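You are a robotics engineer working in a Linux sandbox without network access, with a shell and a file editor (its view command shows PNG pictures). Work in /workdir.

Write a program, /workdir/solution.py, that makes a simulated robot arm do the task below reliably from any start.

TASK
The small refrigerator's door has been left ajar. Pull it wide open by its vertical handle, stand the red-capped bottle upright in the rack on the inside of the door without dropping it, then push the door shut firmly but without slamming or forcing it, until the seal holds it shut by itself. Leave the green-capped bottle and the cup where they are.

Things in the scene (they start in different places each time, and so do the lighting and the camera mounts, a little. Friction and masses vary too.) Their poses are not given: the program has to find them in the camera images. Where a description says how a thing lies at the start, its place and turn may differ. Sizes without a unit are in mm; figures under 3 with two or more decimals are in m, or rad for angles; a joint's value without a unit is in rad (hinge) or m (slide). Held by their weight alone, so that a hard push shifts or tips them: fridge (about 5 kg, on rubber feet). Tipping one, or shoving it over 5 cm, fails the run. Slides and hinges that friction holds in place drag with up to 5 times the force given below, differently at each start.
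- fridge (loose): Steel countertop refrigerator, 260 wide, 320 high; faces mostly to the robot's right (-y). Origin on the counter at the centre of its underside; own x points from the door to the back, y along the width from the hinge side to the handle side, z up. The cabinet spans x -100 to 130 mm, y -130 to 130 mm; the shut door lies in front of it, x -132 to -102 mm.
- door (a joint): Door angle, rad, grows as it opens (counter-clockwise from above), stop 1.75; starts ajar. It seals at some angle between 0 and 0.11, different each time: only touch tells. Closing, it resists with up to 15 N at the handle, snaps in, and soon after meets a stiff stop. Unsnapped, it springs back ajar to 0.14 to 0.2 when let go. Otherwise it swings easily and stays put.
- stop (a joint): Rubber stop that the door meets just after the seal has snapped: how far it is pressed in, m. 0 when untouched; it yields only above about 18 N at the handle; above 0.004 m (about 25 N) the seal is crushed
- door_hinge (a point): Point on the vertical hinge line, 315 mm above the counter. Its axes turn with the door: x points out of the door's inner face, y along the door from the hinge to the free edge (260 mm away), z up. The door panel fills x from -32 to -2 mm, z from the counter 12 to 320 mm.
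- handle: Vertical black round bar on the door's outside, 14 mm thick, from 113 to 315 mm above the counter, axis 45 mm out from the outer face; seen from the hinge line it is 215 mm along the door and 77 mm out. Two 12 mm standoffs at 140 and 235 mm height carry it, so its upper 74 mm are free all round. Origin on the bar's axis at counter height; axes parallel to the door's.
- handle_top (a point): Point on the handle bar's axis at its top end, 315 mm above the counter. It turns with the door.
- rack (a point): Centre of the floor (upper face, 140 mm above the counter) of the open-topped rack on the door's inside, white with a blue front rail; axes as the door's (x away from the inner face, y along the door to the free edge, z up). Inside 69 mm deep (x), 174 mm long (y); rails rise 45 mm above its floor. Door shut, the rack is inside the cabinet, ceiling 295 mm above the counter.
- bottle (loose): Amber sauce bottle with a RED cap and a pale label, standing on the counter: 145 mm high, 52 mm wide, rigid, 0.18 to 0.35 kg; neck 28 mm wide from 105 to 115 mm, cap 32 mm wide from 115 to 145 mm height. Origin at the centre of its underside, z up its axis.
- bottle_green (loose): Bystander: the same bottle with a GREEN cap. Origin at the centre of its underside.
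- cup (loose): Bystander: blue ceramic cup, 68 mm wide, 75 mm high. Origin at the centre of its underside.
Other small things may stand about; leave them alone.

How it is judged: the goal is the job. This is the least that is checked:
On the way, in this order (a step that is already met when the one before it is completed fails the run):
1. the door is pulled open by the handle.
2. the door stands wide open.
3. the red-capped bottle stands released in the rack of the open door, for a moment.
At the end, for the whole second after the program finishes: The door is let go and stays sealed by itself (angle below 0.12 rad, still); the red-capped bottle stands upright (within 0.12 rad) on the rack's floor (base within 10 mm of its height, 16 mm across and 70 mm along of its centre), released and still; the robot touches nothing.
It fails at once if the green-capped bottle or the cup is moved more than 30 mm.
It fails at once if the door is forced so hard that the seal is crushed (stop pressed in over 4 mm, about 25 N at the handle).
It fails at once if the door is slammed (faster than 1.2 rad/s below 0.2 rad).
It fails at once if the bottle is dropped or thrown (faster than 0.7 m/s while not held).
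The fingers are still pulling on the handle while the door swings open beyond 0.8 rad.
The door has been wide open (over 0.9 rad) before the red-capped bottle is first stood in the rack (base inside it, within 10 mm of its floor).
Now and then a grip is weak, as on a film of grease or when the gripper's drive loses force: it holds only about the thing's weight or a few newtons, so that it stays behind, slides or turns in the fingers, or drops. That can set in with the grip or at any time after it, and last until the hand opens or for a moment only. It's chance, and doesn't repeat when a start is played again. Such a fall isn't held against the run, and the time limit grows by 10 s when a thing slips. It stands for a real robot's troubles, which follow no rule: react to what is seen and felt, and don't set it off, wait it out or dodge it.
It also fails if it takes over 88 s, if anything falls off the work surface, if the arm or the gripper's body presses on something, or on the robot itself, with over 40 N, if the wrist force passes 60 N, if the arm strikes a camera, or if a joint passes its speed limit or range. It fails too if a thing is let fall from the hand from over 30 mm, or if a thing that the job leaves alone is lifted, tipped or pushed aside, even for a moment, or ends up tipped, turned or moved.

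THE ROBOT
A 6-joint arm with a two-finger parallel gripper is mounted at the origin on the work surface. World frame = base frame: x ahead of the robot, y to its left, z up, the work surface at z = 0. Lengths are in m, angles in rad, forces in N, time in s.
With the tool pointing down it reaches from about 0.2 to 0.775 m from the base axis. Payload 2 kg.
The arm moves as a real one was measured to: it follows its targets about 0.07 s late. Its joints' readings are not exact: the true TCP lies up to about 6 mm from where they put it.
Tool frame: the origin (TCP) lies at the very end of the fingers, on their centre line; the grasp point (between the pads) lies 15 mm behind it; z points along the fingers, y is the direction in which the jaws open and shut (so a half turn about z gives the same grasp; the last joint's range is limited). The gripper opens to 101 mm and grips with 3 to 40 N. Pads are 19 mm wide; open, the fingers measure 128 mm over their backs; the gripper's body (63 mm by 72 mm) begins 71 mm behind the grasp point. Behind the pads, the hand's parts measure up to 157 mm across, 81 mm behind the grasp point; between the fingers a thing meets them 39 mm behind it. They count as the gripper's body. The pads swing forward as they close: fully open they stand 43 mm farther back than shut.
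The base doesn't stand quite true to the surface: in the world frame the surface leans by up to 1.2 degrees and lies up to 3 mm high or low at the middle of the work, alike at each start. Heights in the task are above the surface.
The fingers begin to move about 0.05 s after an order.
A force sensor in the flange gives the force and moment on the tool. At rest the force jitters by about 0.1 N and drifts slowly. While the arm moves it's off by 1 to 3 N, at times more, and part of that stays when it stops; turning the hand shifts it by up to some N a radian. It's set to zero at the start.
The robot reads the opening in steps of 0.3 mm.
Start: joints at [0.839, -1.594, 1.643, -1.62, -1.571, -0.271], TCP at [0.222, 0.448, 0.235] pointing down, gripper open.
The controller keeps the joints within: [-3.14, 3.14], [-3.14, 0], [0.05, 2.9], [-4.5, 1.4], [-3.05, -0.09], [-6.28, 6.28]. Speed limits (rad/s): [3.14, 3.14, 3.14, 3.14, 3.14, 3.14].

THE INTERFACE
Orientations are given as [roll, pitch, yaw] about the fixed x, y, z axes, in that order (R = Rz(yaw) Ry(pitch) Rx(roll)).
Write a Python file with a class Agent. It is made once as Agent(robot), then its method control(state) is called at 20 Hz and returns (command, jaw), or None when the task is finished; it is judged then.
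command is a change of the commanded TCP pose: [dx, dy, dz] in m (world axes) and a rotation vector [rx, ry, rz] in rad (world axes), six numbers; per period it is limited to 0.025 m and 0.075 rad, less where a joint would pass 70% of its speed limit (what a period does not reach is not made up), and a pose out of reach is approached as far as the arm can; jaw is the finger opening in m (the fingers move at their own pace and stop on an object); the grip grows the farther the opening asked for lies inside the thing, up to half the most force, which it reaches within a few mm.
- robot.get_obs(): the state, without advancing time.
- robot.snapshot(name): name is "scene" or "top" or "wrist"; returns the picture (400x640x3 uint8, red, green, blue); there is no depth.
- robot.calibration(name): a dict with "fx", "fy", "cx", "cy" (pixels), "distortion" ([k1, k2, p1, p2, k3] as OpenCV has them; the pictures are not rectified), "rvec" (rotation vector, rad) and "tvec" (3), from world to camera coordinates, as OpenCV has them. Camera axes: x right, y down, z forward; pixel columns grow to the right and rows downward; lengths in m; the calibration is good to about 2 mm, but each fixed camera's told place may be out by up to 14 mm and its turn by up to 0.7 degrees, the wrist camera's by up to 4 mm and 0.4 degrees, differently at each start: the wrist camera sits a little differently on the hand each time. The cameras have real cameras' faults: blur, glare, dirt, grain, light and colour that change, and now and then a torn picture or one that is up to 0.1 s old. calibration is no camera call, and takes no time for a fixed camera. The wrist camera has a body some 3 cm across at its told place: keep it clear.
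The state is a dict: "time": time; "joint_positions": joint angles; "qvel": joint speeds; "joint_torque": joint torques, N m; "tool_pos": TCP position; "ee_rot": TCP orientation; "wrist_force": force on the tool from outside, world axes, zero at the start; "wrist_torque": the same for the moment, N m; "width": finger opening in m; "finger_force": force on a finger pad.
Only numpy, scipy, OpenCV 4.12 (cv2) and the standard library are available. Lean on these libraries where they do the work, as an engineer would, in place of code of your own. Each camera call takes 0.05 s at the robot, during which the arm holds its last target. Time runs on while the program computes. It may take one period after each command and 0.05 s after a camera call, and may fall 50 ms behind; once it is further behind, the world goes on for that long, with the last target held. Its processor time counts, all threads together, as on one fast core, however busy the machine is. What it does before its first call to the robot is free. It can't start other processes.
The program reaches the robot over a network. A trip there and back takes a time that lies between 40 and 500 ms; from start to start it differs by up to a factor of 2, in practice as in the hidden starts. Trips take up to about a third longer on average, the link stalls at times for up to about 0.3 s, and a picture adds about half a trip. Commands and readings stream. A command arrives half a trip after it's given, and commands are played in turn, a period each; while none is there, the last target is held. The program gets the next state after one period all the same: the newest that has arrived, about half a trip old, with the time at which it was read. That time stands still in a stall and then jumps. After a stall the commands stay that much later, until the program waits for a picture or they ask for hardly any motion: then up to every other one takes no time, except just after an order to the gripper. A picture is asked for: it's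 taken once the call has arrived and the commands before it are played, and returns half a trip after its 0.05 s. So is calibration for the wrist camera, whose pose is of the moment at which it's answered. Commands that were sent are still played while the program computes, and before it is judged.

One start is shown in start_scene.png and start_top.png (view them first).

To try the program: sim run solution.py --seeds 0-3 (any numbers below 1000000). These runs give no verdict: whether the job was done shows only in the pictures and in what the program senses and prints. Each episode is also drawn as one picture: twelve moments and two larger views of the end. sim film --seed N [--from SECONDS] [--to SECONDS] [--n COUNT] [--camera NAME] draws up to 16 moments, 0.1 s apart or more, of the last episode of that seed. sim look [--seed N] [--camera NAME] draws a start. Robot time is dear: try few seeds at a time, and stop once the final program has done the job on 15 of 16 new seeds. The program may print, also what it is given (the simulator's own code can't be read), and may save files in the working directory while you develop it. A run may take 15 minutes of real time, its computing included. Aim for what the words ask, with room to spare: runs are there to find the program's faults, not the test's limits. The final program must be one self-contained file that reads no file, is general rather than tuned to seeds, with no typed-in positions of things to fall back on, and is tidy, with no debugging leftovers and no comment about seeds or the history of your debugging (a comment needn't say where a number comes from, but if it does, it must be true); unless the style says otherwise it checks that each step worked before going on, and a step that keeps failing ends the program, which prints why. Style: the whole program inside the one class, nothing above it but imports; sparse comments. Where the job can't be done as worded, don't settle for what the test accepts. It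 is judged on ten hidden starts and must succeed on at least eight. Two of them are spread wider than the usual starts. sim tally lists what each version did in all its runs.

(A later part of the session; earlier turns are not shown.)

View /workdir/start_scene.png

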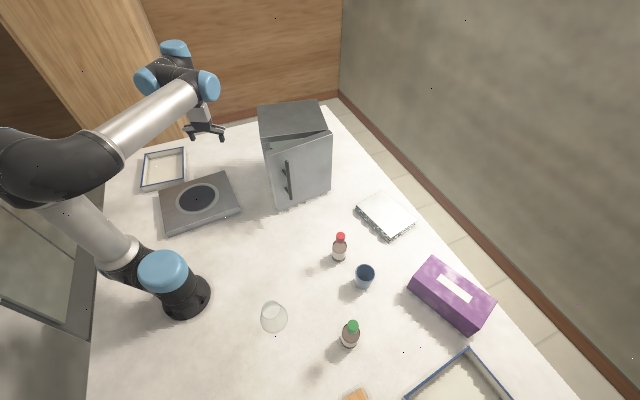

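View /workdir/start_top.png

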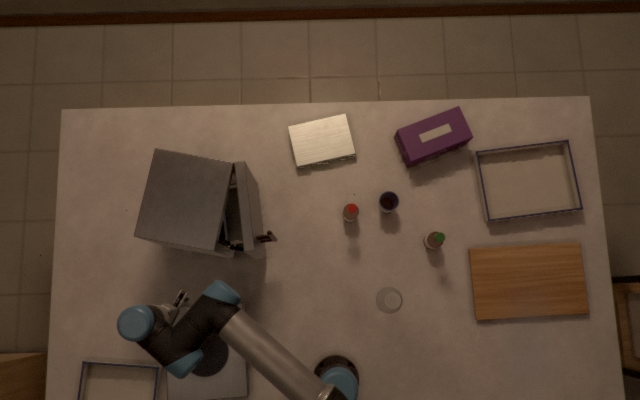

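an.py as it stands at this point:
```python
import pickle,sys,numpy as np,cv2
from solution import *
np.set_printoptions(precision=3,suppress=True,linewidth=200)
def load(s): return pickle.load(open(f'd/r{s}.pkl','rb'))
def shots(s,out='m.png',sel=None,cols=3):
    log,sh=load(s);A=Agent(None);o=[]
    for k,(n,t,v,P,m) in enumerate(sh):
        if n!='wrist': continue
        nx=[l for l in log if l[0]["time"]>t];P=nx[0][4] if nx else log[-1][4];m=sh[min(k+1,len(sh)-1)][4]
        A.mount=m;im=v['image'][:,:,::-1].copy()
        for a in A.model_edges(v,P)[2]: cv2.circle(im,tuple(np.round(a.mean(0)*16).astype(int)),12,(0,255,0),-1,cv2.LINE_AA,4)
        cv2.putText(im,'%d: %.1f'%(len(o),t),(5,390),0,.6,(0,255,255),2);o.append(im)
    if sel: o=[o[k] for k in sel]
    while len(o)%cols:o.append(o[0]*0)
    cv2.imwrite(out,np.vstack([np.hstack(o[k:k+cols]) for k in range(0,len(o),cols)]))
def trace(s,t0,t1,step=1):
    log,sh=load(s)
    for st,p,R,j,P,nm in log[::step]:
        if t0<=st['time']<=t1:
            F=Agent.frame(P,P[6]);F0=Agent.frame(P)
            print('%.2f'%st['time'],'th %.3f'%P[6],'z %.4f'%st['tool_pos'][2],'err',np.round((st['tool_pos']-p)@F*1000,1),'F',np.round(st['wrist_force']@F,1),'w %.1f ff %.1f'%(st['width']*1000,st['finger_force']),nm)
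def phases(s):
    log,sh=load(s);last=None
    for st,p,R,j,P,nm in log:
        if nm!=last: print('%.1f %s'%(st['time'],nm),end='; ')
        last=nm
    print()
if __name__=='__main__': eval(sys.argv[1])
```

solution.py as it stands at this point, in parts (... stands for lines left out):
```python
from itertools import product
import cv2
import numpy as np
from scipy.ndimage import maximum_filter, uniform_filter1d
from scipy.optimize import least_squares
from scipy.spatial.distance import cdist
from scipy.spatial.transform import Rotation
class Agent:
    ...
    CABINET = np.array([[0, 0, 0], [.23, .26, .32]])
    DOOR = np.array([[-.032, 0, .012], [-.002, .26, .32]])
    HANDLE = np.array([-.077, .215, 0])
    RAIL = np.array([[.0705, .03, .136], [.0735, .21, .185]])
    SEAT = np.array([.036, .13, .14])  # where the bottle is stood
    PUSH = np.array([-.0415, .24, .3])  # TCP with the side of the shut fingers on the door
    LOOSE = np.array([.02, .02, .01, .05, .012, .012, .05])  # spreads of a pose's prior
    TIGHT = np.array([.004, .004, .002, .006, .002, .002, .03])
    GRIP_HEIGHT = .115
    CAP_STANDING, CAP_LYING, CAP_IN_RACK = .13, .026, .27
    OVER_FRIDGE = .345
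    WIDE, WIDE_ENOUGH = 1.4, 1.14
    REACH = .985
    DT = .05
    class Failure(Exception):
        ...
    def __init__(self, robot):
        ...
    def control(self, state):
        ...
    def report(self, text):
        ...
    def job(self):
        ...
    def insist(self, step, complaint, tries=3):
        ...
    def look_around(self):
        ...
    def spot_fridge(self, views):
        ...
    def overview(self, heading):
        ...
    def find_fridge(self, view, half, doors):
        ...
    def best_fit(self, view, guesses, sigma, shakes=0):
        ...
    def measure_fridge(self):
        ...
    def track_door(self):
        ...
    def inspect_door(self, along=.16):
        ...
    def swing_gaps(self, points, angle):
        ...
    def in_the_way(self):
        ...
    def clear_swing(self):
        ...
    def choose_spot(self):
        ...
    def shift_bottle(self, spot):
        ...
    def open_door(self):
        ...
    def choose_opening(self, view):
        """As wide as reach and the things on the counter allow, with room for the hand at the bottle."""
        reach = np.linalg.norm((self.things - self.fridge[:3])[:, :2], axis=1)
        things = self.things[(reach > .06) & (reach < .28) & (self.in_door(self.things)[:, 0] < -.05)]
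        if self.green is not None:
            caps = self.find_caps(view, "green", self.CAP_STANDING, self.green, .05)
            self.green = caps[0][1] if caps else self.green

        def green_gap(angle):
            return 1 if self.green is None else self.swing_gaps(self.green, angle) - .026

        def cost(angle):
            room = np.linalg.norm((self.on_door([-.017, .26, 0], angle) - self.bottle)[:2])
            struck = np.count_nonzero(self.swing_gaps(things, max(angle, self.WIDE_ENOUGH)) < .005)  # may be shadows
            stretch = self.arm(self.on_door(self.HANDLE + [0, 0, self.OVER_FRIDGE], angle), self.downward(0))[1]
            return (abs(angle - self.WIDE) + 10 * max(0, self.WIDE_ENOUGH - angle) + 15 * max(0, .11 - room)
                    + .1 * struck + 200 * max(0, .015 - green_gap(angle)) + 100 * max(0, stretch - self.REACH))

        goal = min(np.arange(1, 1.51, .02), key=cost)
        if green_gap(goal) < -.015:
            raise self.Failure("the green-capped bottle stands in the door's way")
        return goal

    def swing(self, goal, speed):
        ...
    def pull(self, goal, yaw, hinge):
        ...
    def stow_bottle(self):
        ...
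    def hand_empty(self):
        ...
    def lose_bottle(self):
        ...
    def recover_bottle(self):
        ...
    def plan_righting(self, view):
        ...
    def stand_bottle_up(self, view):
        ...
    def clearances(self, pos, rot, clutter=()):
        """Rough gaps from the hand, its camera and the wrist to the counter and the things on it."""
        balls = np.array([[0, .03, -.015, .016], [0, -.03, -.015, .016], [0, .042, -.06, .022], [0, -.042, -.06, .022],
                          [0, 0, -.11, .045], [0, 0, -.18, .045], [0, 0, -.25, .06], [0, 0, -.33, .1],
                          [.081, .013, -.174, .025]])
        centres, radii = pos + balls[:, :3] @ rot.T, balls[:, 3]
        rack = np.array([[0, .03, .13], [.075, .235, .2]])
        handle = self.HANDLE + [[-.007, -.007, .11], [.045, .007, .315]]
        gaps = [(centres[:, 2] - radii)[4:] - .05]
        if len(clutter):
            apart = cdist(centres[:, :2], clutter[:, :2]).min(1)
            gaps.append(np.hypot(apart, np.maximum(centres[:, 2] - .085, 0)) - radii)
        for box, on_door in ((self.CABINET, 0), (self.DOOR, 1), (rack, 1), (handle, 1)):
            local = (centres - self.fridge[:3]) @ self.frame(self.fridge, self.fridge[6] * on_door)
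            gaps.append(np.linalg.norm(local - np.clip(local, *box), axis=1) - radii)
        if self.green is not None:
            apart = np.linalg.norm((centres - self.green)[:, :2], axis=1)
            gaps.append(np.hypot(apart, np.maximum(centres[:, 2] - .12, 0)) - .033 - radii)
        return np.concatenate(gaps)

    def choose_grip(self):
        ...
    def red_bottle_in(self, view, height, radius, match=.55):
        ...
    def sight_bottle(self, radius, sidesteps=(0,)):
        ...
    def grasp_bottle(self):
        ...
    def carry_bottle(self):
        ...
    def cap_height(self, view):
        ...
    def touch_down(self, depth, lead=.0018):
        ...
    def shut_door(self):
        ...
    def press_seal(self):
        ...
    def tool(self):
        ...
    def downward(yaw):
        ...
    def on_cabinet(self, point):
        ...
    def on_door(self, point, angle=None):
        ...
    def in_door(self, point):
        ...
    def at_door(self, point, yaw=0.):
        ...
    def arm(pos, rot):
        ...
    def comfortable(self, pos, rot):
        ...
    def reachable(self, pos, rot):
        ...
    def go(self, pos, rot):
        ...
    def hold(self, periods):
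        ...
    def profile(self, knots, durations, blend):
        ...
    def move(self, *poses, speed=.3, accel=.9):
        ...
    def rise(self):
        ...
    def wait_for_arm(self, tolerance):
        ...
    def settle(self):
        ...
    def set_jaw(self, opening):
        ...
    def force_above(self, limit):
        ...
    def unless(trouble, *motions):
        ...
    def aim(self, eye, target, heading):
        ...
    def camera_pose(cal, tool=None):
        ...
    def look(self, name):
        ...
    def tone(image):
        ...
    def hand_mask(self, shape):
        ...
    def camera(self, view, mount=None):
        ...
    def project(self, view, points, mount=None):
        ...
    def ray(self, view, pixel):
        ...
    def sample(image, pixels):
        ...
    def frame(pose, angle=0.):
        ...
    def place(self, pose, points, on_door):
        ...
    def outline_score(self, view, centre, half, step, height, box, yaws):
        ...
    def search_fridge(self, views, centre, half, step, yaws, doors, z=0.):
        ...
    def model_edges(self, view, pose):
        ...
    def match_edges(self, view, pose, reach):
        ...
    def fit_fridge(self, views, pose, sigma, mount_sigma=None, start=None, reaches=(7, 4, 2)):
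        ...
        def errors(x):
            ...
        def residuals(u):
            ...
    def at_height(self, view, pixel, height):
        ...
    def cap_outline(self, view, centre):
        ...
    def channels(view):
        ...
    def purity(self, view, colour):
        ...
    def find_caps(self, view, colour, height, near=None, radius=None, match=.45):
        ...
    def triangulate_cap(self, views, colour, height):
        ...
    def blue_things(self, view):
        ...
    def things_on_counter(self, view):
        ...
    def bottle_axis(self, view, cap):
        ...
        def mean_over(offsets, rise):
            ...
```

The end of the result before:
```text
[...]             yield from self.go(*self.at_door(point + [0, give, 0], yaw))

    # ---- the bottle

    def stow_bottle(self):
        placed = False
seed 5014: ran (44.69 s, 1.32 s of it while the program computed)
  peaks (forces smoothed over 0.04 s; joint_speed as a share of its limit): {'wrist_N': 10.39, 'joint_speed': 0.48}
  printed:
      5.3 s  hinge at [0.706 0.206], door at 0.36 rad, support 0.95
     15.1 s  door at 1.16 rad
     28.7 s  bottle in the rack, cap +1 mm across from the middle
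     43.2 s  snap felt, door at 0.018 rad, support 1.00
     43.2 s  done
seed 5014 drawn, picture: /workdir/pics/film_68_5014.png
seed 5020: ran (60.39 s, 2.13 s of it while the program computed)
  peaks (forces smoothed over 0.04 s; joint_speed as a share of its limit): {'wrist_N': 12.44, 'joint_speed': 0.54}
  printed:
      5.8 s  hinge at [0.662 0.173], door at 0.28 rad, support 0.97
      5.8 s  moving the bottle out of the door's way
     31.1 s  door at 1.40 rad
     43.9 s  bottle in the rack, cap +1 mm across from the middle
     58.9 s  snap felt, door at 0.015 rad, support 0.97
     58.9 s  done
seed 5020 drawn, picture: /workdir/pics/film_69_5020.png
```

```bash
cd /workdir && python3 - <<'E'
s=open('solution.py').read()
def rep(a,b):
    global s
    assert s.count(a)==1,(a,s.count(a))
    s=s.replace(a,b)
rep('''        if self.green is not None:
            caps = self.find_caps(view, "green", self.CAP_STANDING, self.green, .05)
            self.green = caps[0][1] if caps else self.green
''','''        caps = [] if self.green is None else self.find_caps(view, "green", self.CAP_STANDING, self.green, .05)
        self.green = caps[0][1] if caps else self.green
''')
rep("        if green_gap(goal) < -.015:","        if caps and green_gap(goal) < -.015:")
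open('solution.py','w').write(s)
E
python3 - <<'E'
import sys;sys.path.insert(0,'/workdir')
from an import *
o=[]
for s in (5014,5020):
    log,sh=load(s);w=[x[2]['image'][:,:,::-1] for x in sh if x[0]=='wrist']
    o.append(np.hstack([w[1],w[-6],w[-1]]))
cv2.imwrite('m.png',np.vstack(o))
E
sim run solution.py --seeds 6000-6007
```

View /workdir/m.png

```text
seed 6000: ran (46.52 s, 1.27 s of it while the program computed)
  peaks (forces smoothed over 0.04 s; joint_speed as a share of its limit): {'wrist_N': 11.09, 'joint_speed': 0.48}
  printed:
      5.3 s  hinge at [0.676 0.23 ], door at 0.25 rad, support 0.99
     15.9 s  door at 1.39 rad
     30.6 s  bottle in the rack, cap +1 mm across from the middle
     45.1 s  snap felt, door at 0.032 rad, support 0.98
     45.1 s  done
seed 6001: ran (46.39 s, 1.6 s of it while the program computed)
  peaks (forces smoothed over 0.04 s; joint_speed as a share of its limit): {'wrist_N': 11.76, 'joint_speed': 0.48}
  printed:
      5.5 s  hinge at [0.712 0.192], door at 0.32 rad, support 0.93
     15.8 s  door at 1.13 rad
     30.9 s  bottle in the rack, cap +1 mm across from the middle
     44.9 s  snap felt, door at 0.040 rad, support 0.94
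     44.9 s  done
seed 6002: ran (49.14 s, 1.34 s of it while the program computed)
  peaks (forces smoothed over 0.04 s; joint_speed as a share of its limit): {'wrist_N': 12.7, 'joint_speed': 0.5}
  printed:
      5.7 s  hinge at [0.592 0.315], door at 0.27 rad, support 0.95
     16.9 s  door at 1.40 rad
     32.2 s  bottle in the rack, cap -1 mm across from the middle
     47.6 s  snap felt, door at -0.007 rad, support 0.94
     47.6 s  done
seed 6003: ran (47.66 s, 1.68 s of it while the program computed)
  peaks (forces smoothed over 0.04 s; joint_speed as a share of its limit): {'wrist_N': 9.88, 'joint_speed': 0.49}
  printed:
      5.7 s  hinge at [0.639 0.24 ], door at 0.29 rad, support 0.98
     17.1 s  door at 1.41 rad
     31.0 s  bottle in the rack, cap -0 mm across from the middle
     46.2 s  snap felt, door at 0.012 rad, support 0.92
     46.2 s  done
seed 6004: ran (45.75 s, 1.8 s of it while the program computed)
  peaks (forces smoothed over 0.04 s; joint_speed as a share of its limit): {'wrist_N': 12.1, 'joint_speed': 0.48}
  printed:
      5.0 s  hinge at [0.617 0.298], door at 0.26 rad, support 0.98
     15.7 s  door at 1.40 rad
     30.4 s  bottle in the rack, cap +1 mm across from the middle
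     44.0 s  snap felt, door at 0.072 rad, support 0.88
     44.0 s  done
seed 6005: ran (46.78 s, 2.52 s of it while the program computed)
  peaks (forces smoothed over 0.04 s; joint_speed as a share of its limit): {'wrist_N': 10.8, 'joint_speed': 0.49}
  printed:
      6.2 s  hinge at [0.583 0.314], door at 0.32 rad, support 0.88
     16.8 s  door at 1.14 rad
     32.9 s  bottle in the rack, cap -8 mm across from the middle
     45.2 s  snap felt, door at 0.079 rad, support 0.91
     45.2 s  done
seed 6006: ran (47.25 s, 1.87 s of it while the program computed)
  peaks (forces smoothed over 0.04 s; joint_speed as a share of its limit): {'wrist_N': 10.56, 'joint_speed': 0.48}
  printed:
      5.1 s  hinge at [0.618 0.351], door at 0.32 rad, support 0.97
     15.9 s  door at 1.40 rad
     31.5 s  bottle in the rack, cap +1 mm across from the middle
     45.8 s  snap felt, door at 0.042 rad, support 0.91
     45.8 s  done
seed 6007: ran (47.13 s, 2.08 s of it while the program computed)
  peaks (forces smoothed over 0.04 s; joint_speed as a share of its limit): {'wrist_N': 11.83, 'joint_speed': 0.48}
  printed:
      5.3 s  hinge at [0.593 0.324], door at 0.25 rad, support 0.94
     16.7 s  door at 1.40 rad
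     31.5 s  bottle in the rack, cap -1 mm across from the middle
     45.3 s  snap felt, door at 0.051 rad, support 0.94
     45.3 s  done
seed 6000 drawn, picture: /workdir/pics/film_77_6000.png
seed 6001 drawn, picture: /workdir/pics/film_77_6001.png
seed 6002 drawn, picture: /workdir/pics/film_77_6002.png
seed 6003 drawn, picture: /workdir/pics/film_77_6003.png
seed 6004 drawn, picture: /workdir/pics/film_77_6004.png
seed 6005 drawn, picture: /workdir/pics/film_77_6005.png
seed 6006 drawn, picture: /workdir/pics/film_77_6006.png
seed 6007 drawn, picture: /workdir/pics/film_77_6007.png
8 run
```

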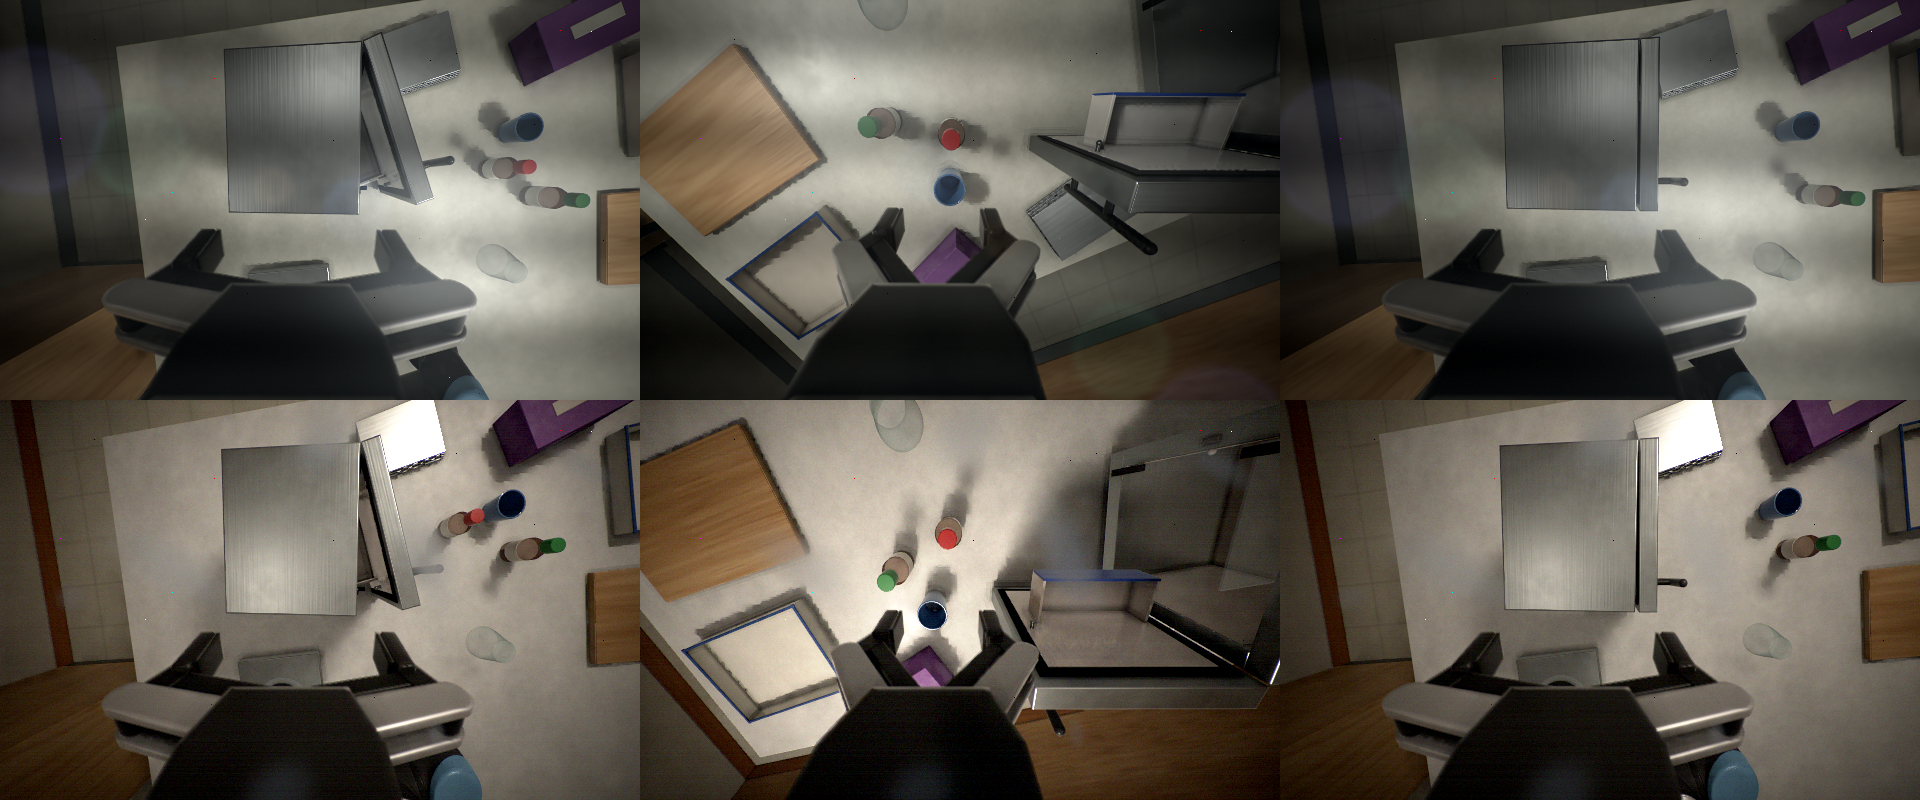

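```bash
cd /workdir && sim run solution.py --seeds 6008-6015 | grep -v drawn; sim film --seed 6001 --n 2 --camera top; python3 -c "
import cv2,glob,os;f=max(glob.glob('pics/part_*'),key=os.path.getmtime);print(cv2.imread(f).shape)"
```

```text
seed 6008: ran (46.24 s, 1.75 s of it while the program computed)
  peaks (forces smoothed over 0.04 s; joint_speed as a share of its limit): {'wrist_N': 12.03, 'joint_speed': 0.49}
  printed:
      5.4 s  hinge at [0.622 0.269], door at 0.35 rad, support 0.96
     16.1 s  door at 1.42 rad
     30.8 s  bottle in the rack, cap +0 mm across from the middle
     44.8 s  snap felt, door at 0.038 rad, support 0.92
     44.8 s  done
seed 6009: ran (46.63 s, 1.98 s of it while the program computed)
  peaks (forces smoothed over 0.04 s; joint_speed as a share of its limit): {'wrist_N': 11.5, 'joint_speed': 0.49}
  printed:
      6.1 s  hinge at [0.62 0.27], door at 0.26 rad, support 1.00
     16.8 s  door at 1.40 rad
     31.6 s  bottle in the rack, cap +1 mm across from the middle
     45.2 s  snap felt, door at 0.050 rad, support 1.00
     45.2 s  done
seed 6010: ran (47.2 s, 1.58 s of it while the program computed)
  peaks (forces smoothed over 0.04 s; joint_speed as a share of its limit): {'wrist_N': 11.02, 'joint_speed': 0.48}
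  printed:
      5.3 s  hinge at [0.687 0.237], door at 0.29 rad, support 0.97
     16.1 s  door at 1.41 rad
     30.4 s  bottle in the rack, cap +0 mm across from the middle
     45.8 s  snap felt, door at 0.012 rad, support 1.00
     45.8 s  done
seed 6011: ran (59.97 s, 2.15 s of it while the program computed)
  peaks (forces smoothed over 0.04 s; joint_speed as a share of its limit): {'wrist_N': 9.25, 'joint_speed': 0.55}
  printed:
      5.6 s  hinge at [0.662 0.196], door at 0.31 rad, support 0.86
      5.6 s  moving the bottle out of the door's way
     30.3 s  door at 1.38 rad
     44.2 s  bottle in the rack, cap +0 mm across from the middle
     58.5 s  snap felt, door at 0.049 rad, support 0.92
     58.5 s  done
seed 6012: ran (45.11 s, 1.28 s of it while the program computed)
  peaks (forces smoothed over 0.04 s; joint_speed as a share of its limit): {'wrist_N': 10.7, 'joint_speed': 0.48}
  printed:
      5.4 s  hinge at [0.612 0.281], door at 0.26 rad, support 0.99
     16.2 s  door at 1.41 rad
     30.5 s  bottle in the rack, cap -1 mm across from the middle
     43.6 s  snap felt, door at 0.063 rad, support 0.96
     43.6 s  done
seed 6013: ran (44.97 s, 1.9 s of it while the program computed)
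  peaks (forces smoothed over 0.04 s; joint_speed as a share of its limit): {'wrist_N': 13.22, 'joint_speed': 0.48}
  printed:
      5.7 s  hinge at [0.657 0.233], door at 0.26 rad, support 0.97
     16.5 s  door at 1.41 rad
     29.6 s  bottle in the rack, cap -4 mm across from the middle
     43.5 s  snap felt, door at 0.063 rad, support 1.00
     43.5 s  done
seed 6014: ran (45.61 s, 1.94 s of it while the program computed)
  peaks (forces smoothed over 0.04 s; joint_speed as a share of its limit): {'wrist_N': 11.18, 'joint_speed': 0.47}
  printed:
      5.2 s  hinge at [0.581 0.397], door at 0.32 rad, support 0.99
     16.2 s  door at 1.40 rad
     31.5 s  bottle in the rack, cap -1 mm across from the middle
     44.2 s  snap felt, door at 0.079 rad, support 0.94
     44.2 s  done
seed 6015: ran (44.68 s, 1.62 s of it while the program computed)
  peaks (forces smoothed over 0.04 s; joint_speed as a share of its limit): {'wrist_N': 10.59, 'joint_speed': 0.47}
  printed:
      5.1 s  hinge at [0.628 0.388], door at 0.29 rad, support 0.91
     15.8 s  door at 1.39 rad
     29.4 s  bottle in the rack, cap -1 mm across from the middle
     43.2 s  snap felt, door at 0.034 rad, support 0.94
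     43.2 s  done
8 run
picture: /workdir/pics/part_7_6001.png
(450, 1200, 3)
```

```bash
cd /workdir && for s in $(seq 6000 6015); do f=$(sim film --seed $s --n 2 --camera top | sed 's/picture: //'); cp $f looks/e$s.png; done; python3 - <<'E'
import cv2,numpy as np
o=[]
for s in range(6000,6016):
    im=cv2.imread(f'looks/e{s}.png');a,b=im[:,:600],im[:,600:]
    ga,gb=(cv2.cvtColor(x,cv2.COLOR_BGR2GRAY) for x in (a,b))
    v=np.dstack([gb,gb,ga])[90:340,130:490]
    v=cv2.resize(v,None,fx=1.35,fy=1.35);cv2.putText(v,str(s),(3,15),0,.5,(0,255,255),1);o.append(v)
cv2.imwrite('m.png',np.vstack([np.hstack(o[k:k+4]) for k in range(0,16,4)]))
E
sim tally | tail -12; grep -nE "seed|debug|TODO|open\(" solution.py; awk 'length>120' solution.py; wc -l solution.py
```

View /workdir/m.png

View /workdir/pics/film_77_6005.png

```text
version 21, dev.py: 1 runs, on seeds 14; peak wrist force 10 N, highest fall 161 mm, largest shift of a thing to be left alone 0 mm
version 22, dev.py: 1 runs, on seeds 15; peak wrist force 8 N, highest fall 160 mm, largest shift of a thing to be left alone 0 mm
version 23, dev.py: 1 runs, on seeds 16; peak wrist force 15 N, highest fall 120 mm, largest shift of a thing to be left alone 0 mm
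version 24, dev.py: 1 runs, on seeds 14; peak wrist force 11 N, highest fall 161 mm, largest shift of a thing to be left alone 0 mm
version 25, dev.py: 1 runs, on seeds 15; peak wrist force 12 N, highest fall 164 mm, largest shift of a thing to be left alone 0 mm
version 26, dev.py: 1 runs, on seeds 17; peak wrist force 12 N, highest fall 0 mm, largest shift of a thing to be left alone 0 mm
version 27, solution.py: 8 runs, on seeds 4000-4007; peak wrist force 12 N, highest fall 0 mm, largest shift of a thing to be left alone 0 mm
version 28, dev.py: 3 runs, on seeds 4005,5041,5064; peak wrist force 20 N, highest fall 0 mm, largest shift of a thing to be left alone 0 mm
version 29, dev.py: 1 runs, on seeds 5054; peak wrist force 12 N, highest fall 0 mm, largest shift of a thing to be left alone 0 mm
version 30, dev.py: 1 runs, on seeds 5020; peak wrist force 4 N, highest fall 22 mm, largest shift of a thing to be left alone 1 mm
version 31, dev.py: 2 runs, on seeds 5014,5020; peak wrist force 12 N, highest fall 0 mm, largest shift of a thing to be left alone 0 mm
version 32, solution.py as it stands: 16 runs, on seeds 6000-6015; peak wrist force 13 N, highest fall 0 mm, largest shift of a thing to be left alone 0 mm
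1006 solution.py
```

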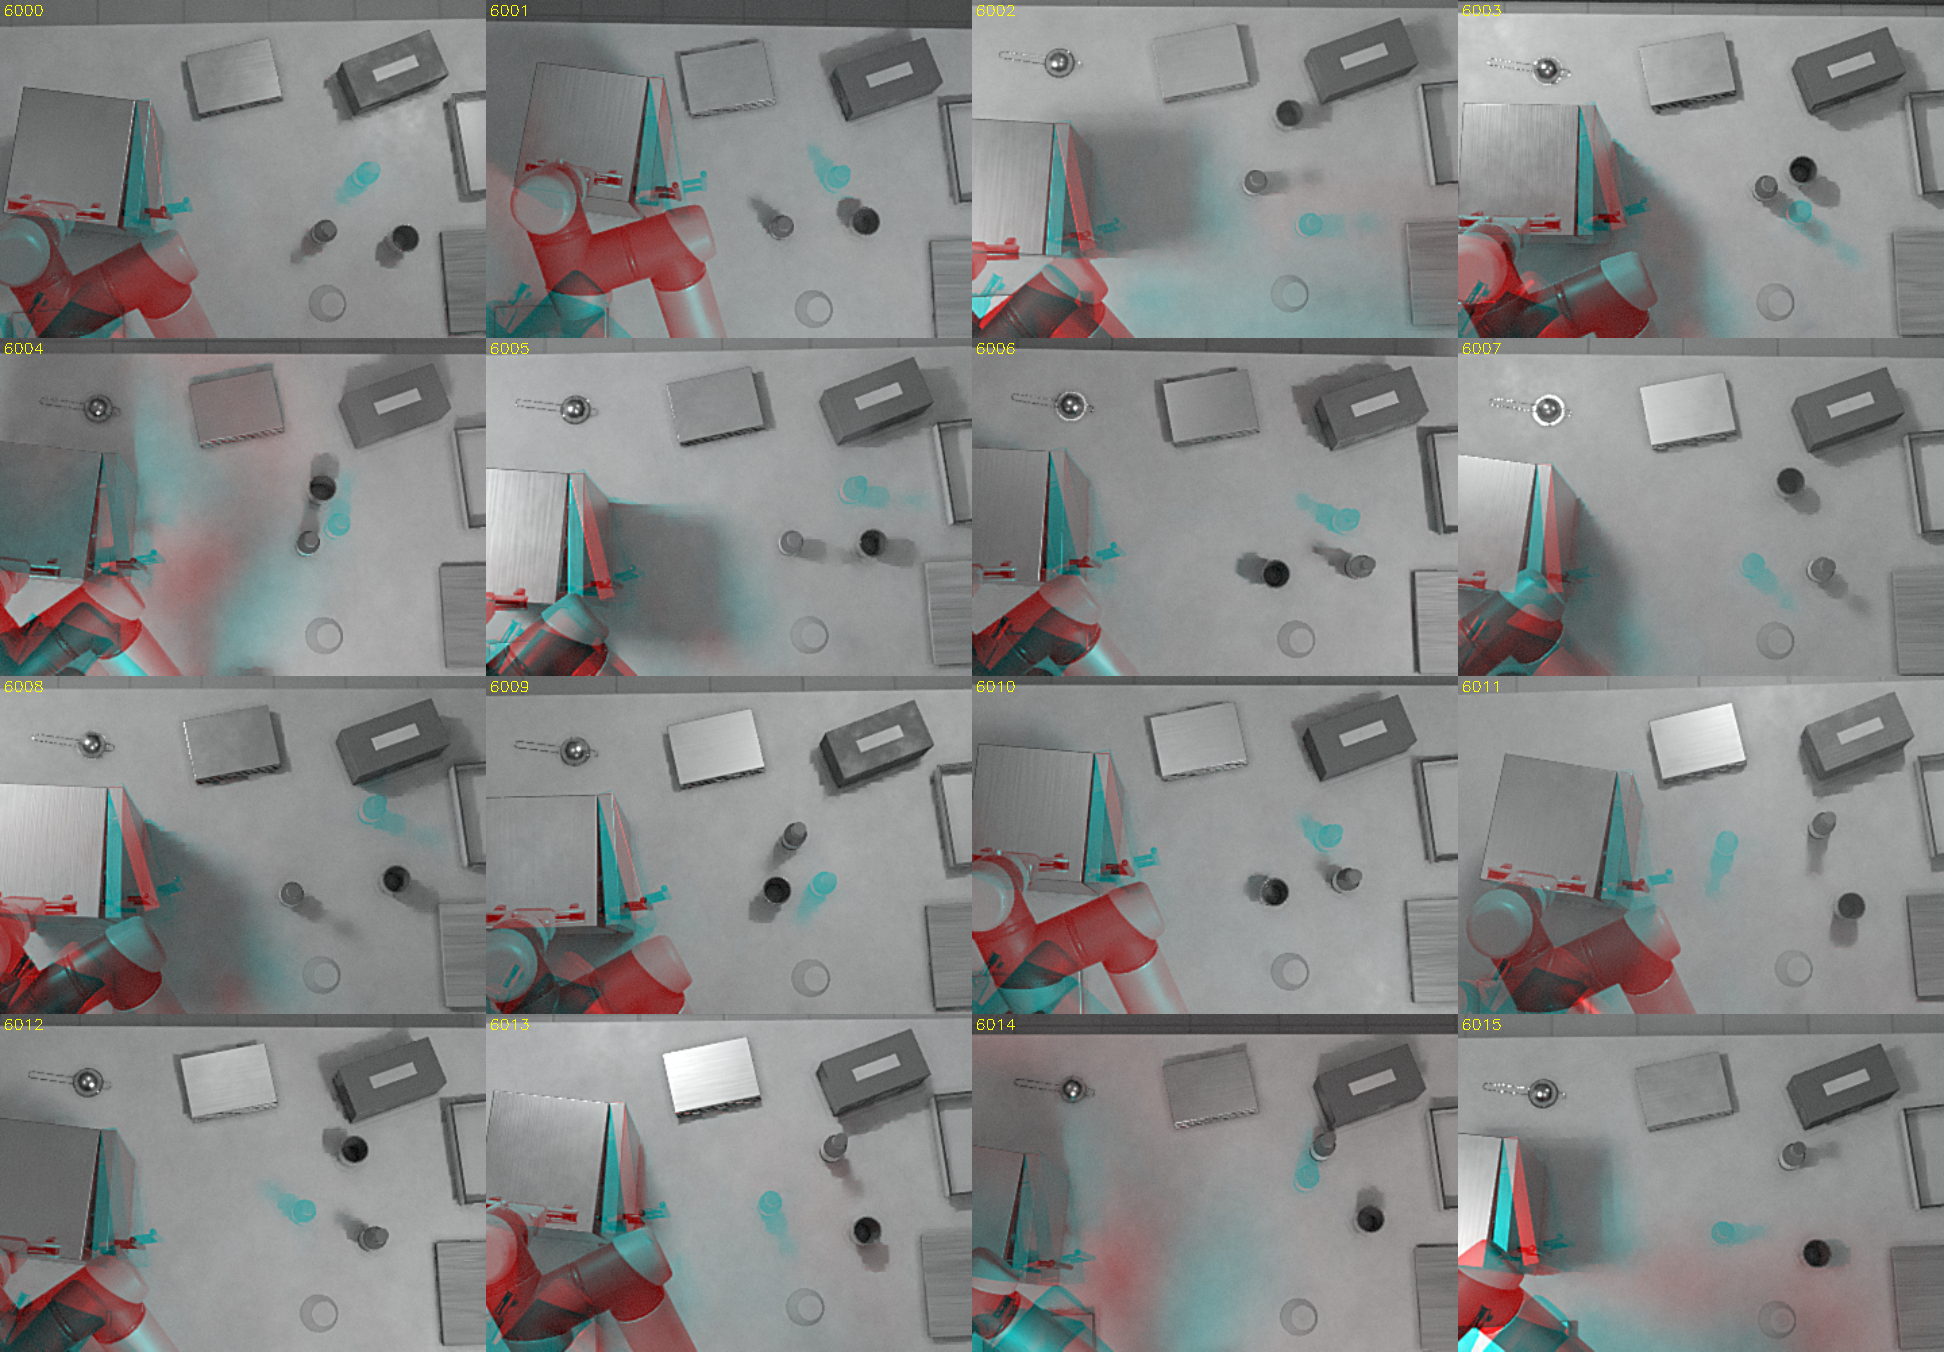

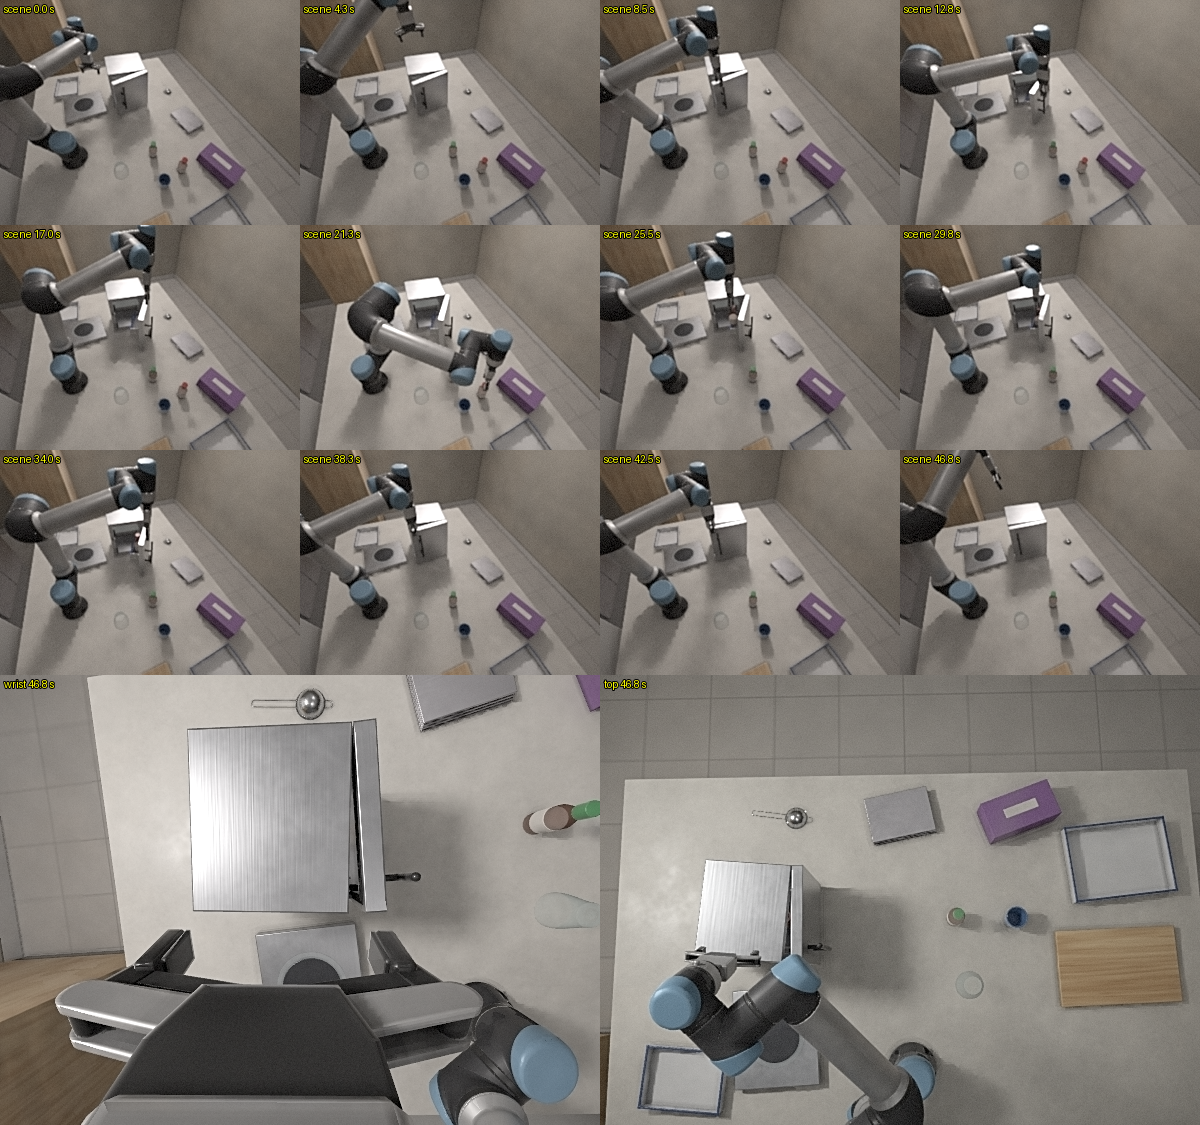

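```bash
cd /workdir && sim tally
```

```text
versions 1-20: 48 runs
version 21, dev.py: 1 runs, on seeds 14; peak wrist force 10 N, highest fall 161 mm, largest shift of a thing to be left alone 0 mm
version 22, dev.py: 1 runs, on seeds 15; peak wrist force 8 N, highest fall 160 mm, largest shift of a thing to be left alone 0 mm
version 23, dev.py: 1 runs, on seeds 16; peak wrist force 15 N, highest fall 120 mm, largest shift of a thing to be left alone 0 mm
version 24, dev.py: 1 runs, on seeds 14; peak wrist force 11 N, highest fall 161 mm, largest shift of a thing to be left alone 0 mm
version 25, dev.py: 1 runs, on seeds 15; peak wrist force 12 N, highest fall 164 mm, largest shift of a thing to be left alone 0 mm
version 26, dev.py: 1 runs, on seeds 17; peak wrist force 12 N, highest fall 0 mm, largest shift of a thing to be left alone 0 mm
version 27, solution.py: 8 runs, on seeds 4000-4007; peak wrist force 12 N, highest fall 0 mm, largest shift of a thing to be left alone 0 mm
version 28, dev.py: 3 runs, on seeds 4005,5041,5064; peak wrist force 20 N, highest fall 0 mm, largest shift of a thing to be left alone 0 mm
version 29, dev.py: 1 runs, on seeds 5054; peak wrist force 12 N, highest fall 0 mm, largest shift of a thing to be left alone 0 mm
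version 30, dev.py: 1 runs, on seeds 5020; peak wrist force 4 N, highest fall 22 mm, largest shift of a thing to be left alone 1 mm
version 31, dev.py: 2 runs, on seeds 5014,5020; peak wrist force 12 N, highest fall 0 mm, largest shift of a thing to be left alone 0 mm
version 32, solution.py as it stands: 16 runs, on seeds 6000-6015; peak wrist force 13 N, highest fall 0 mm, largest shift of a thing to be left alone 0 mm
```

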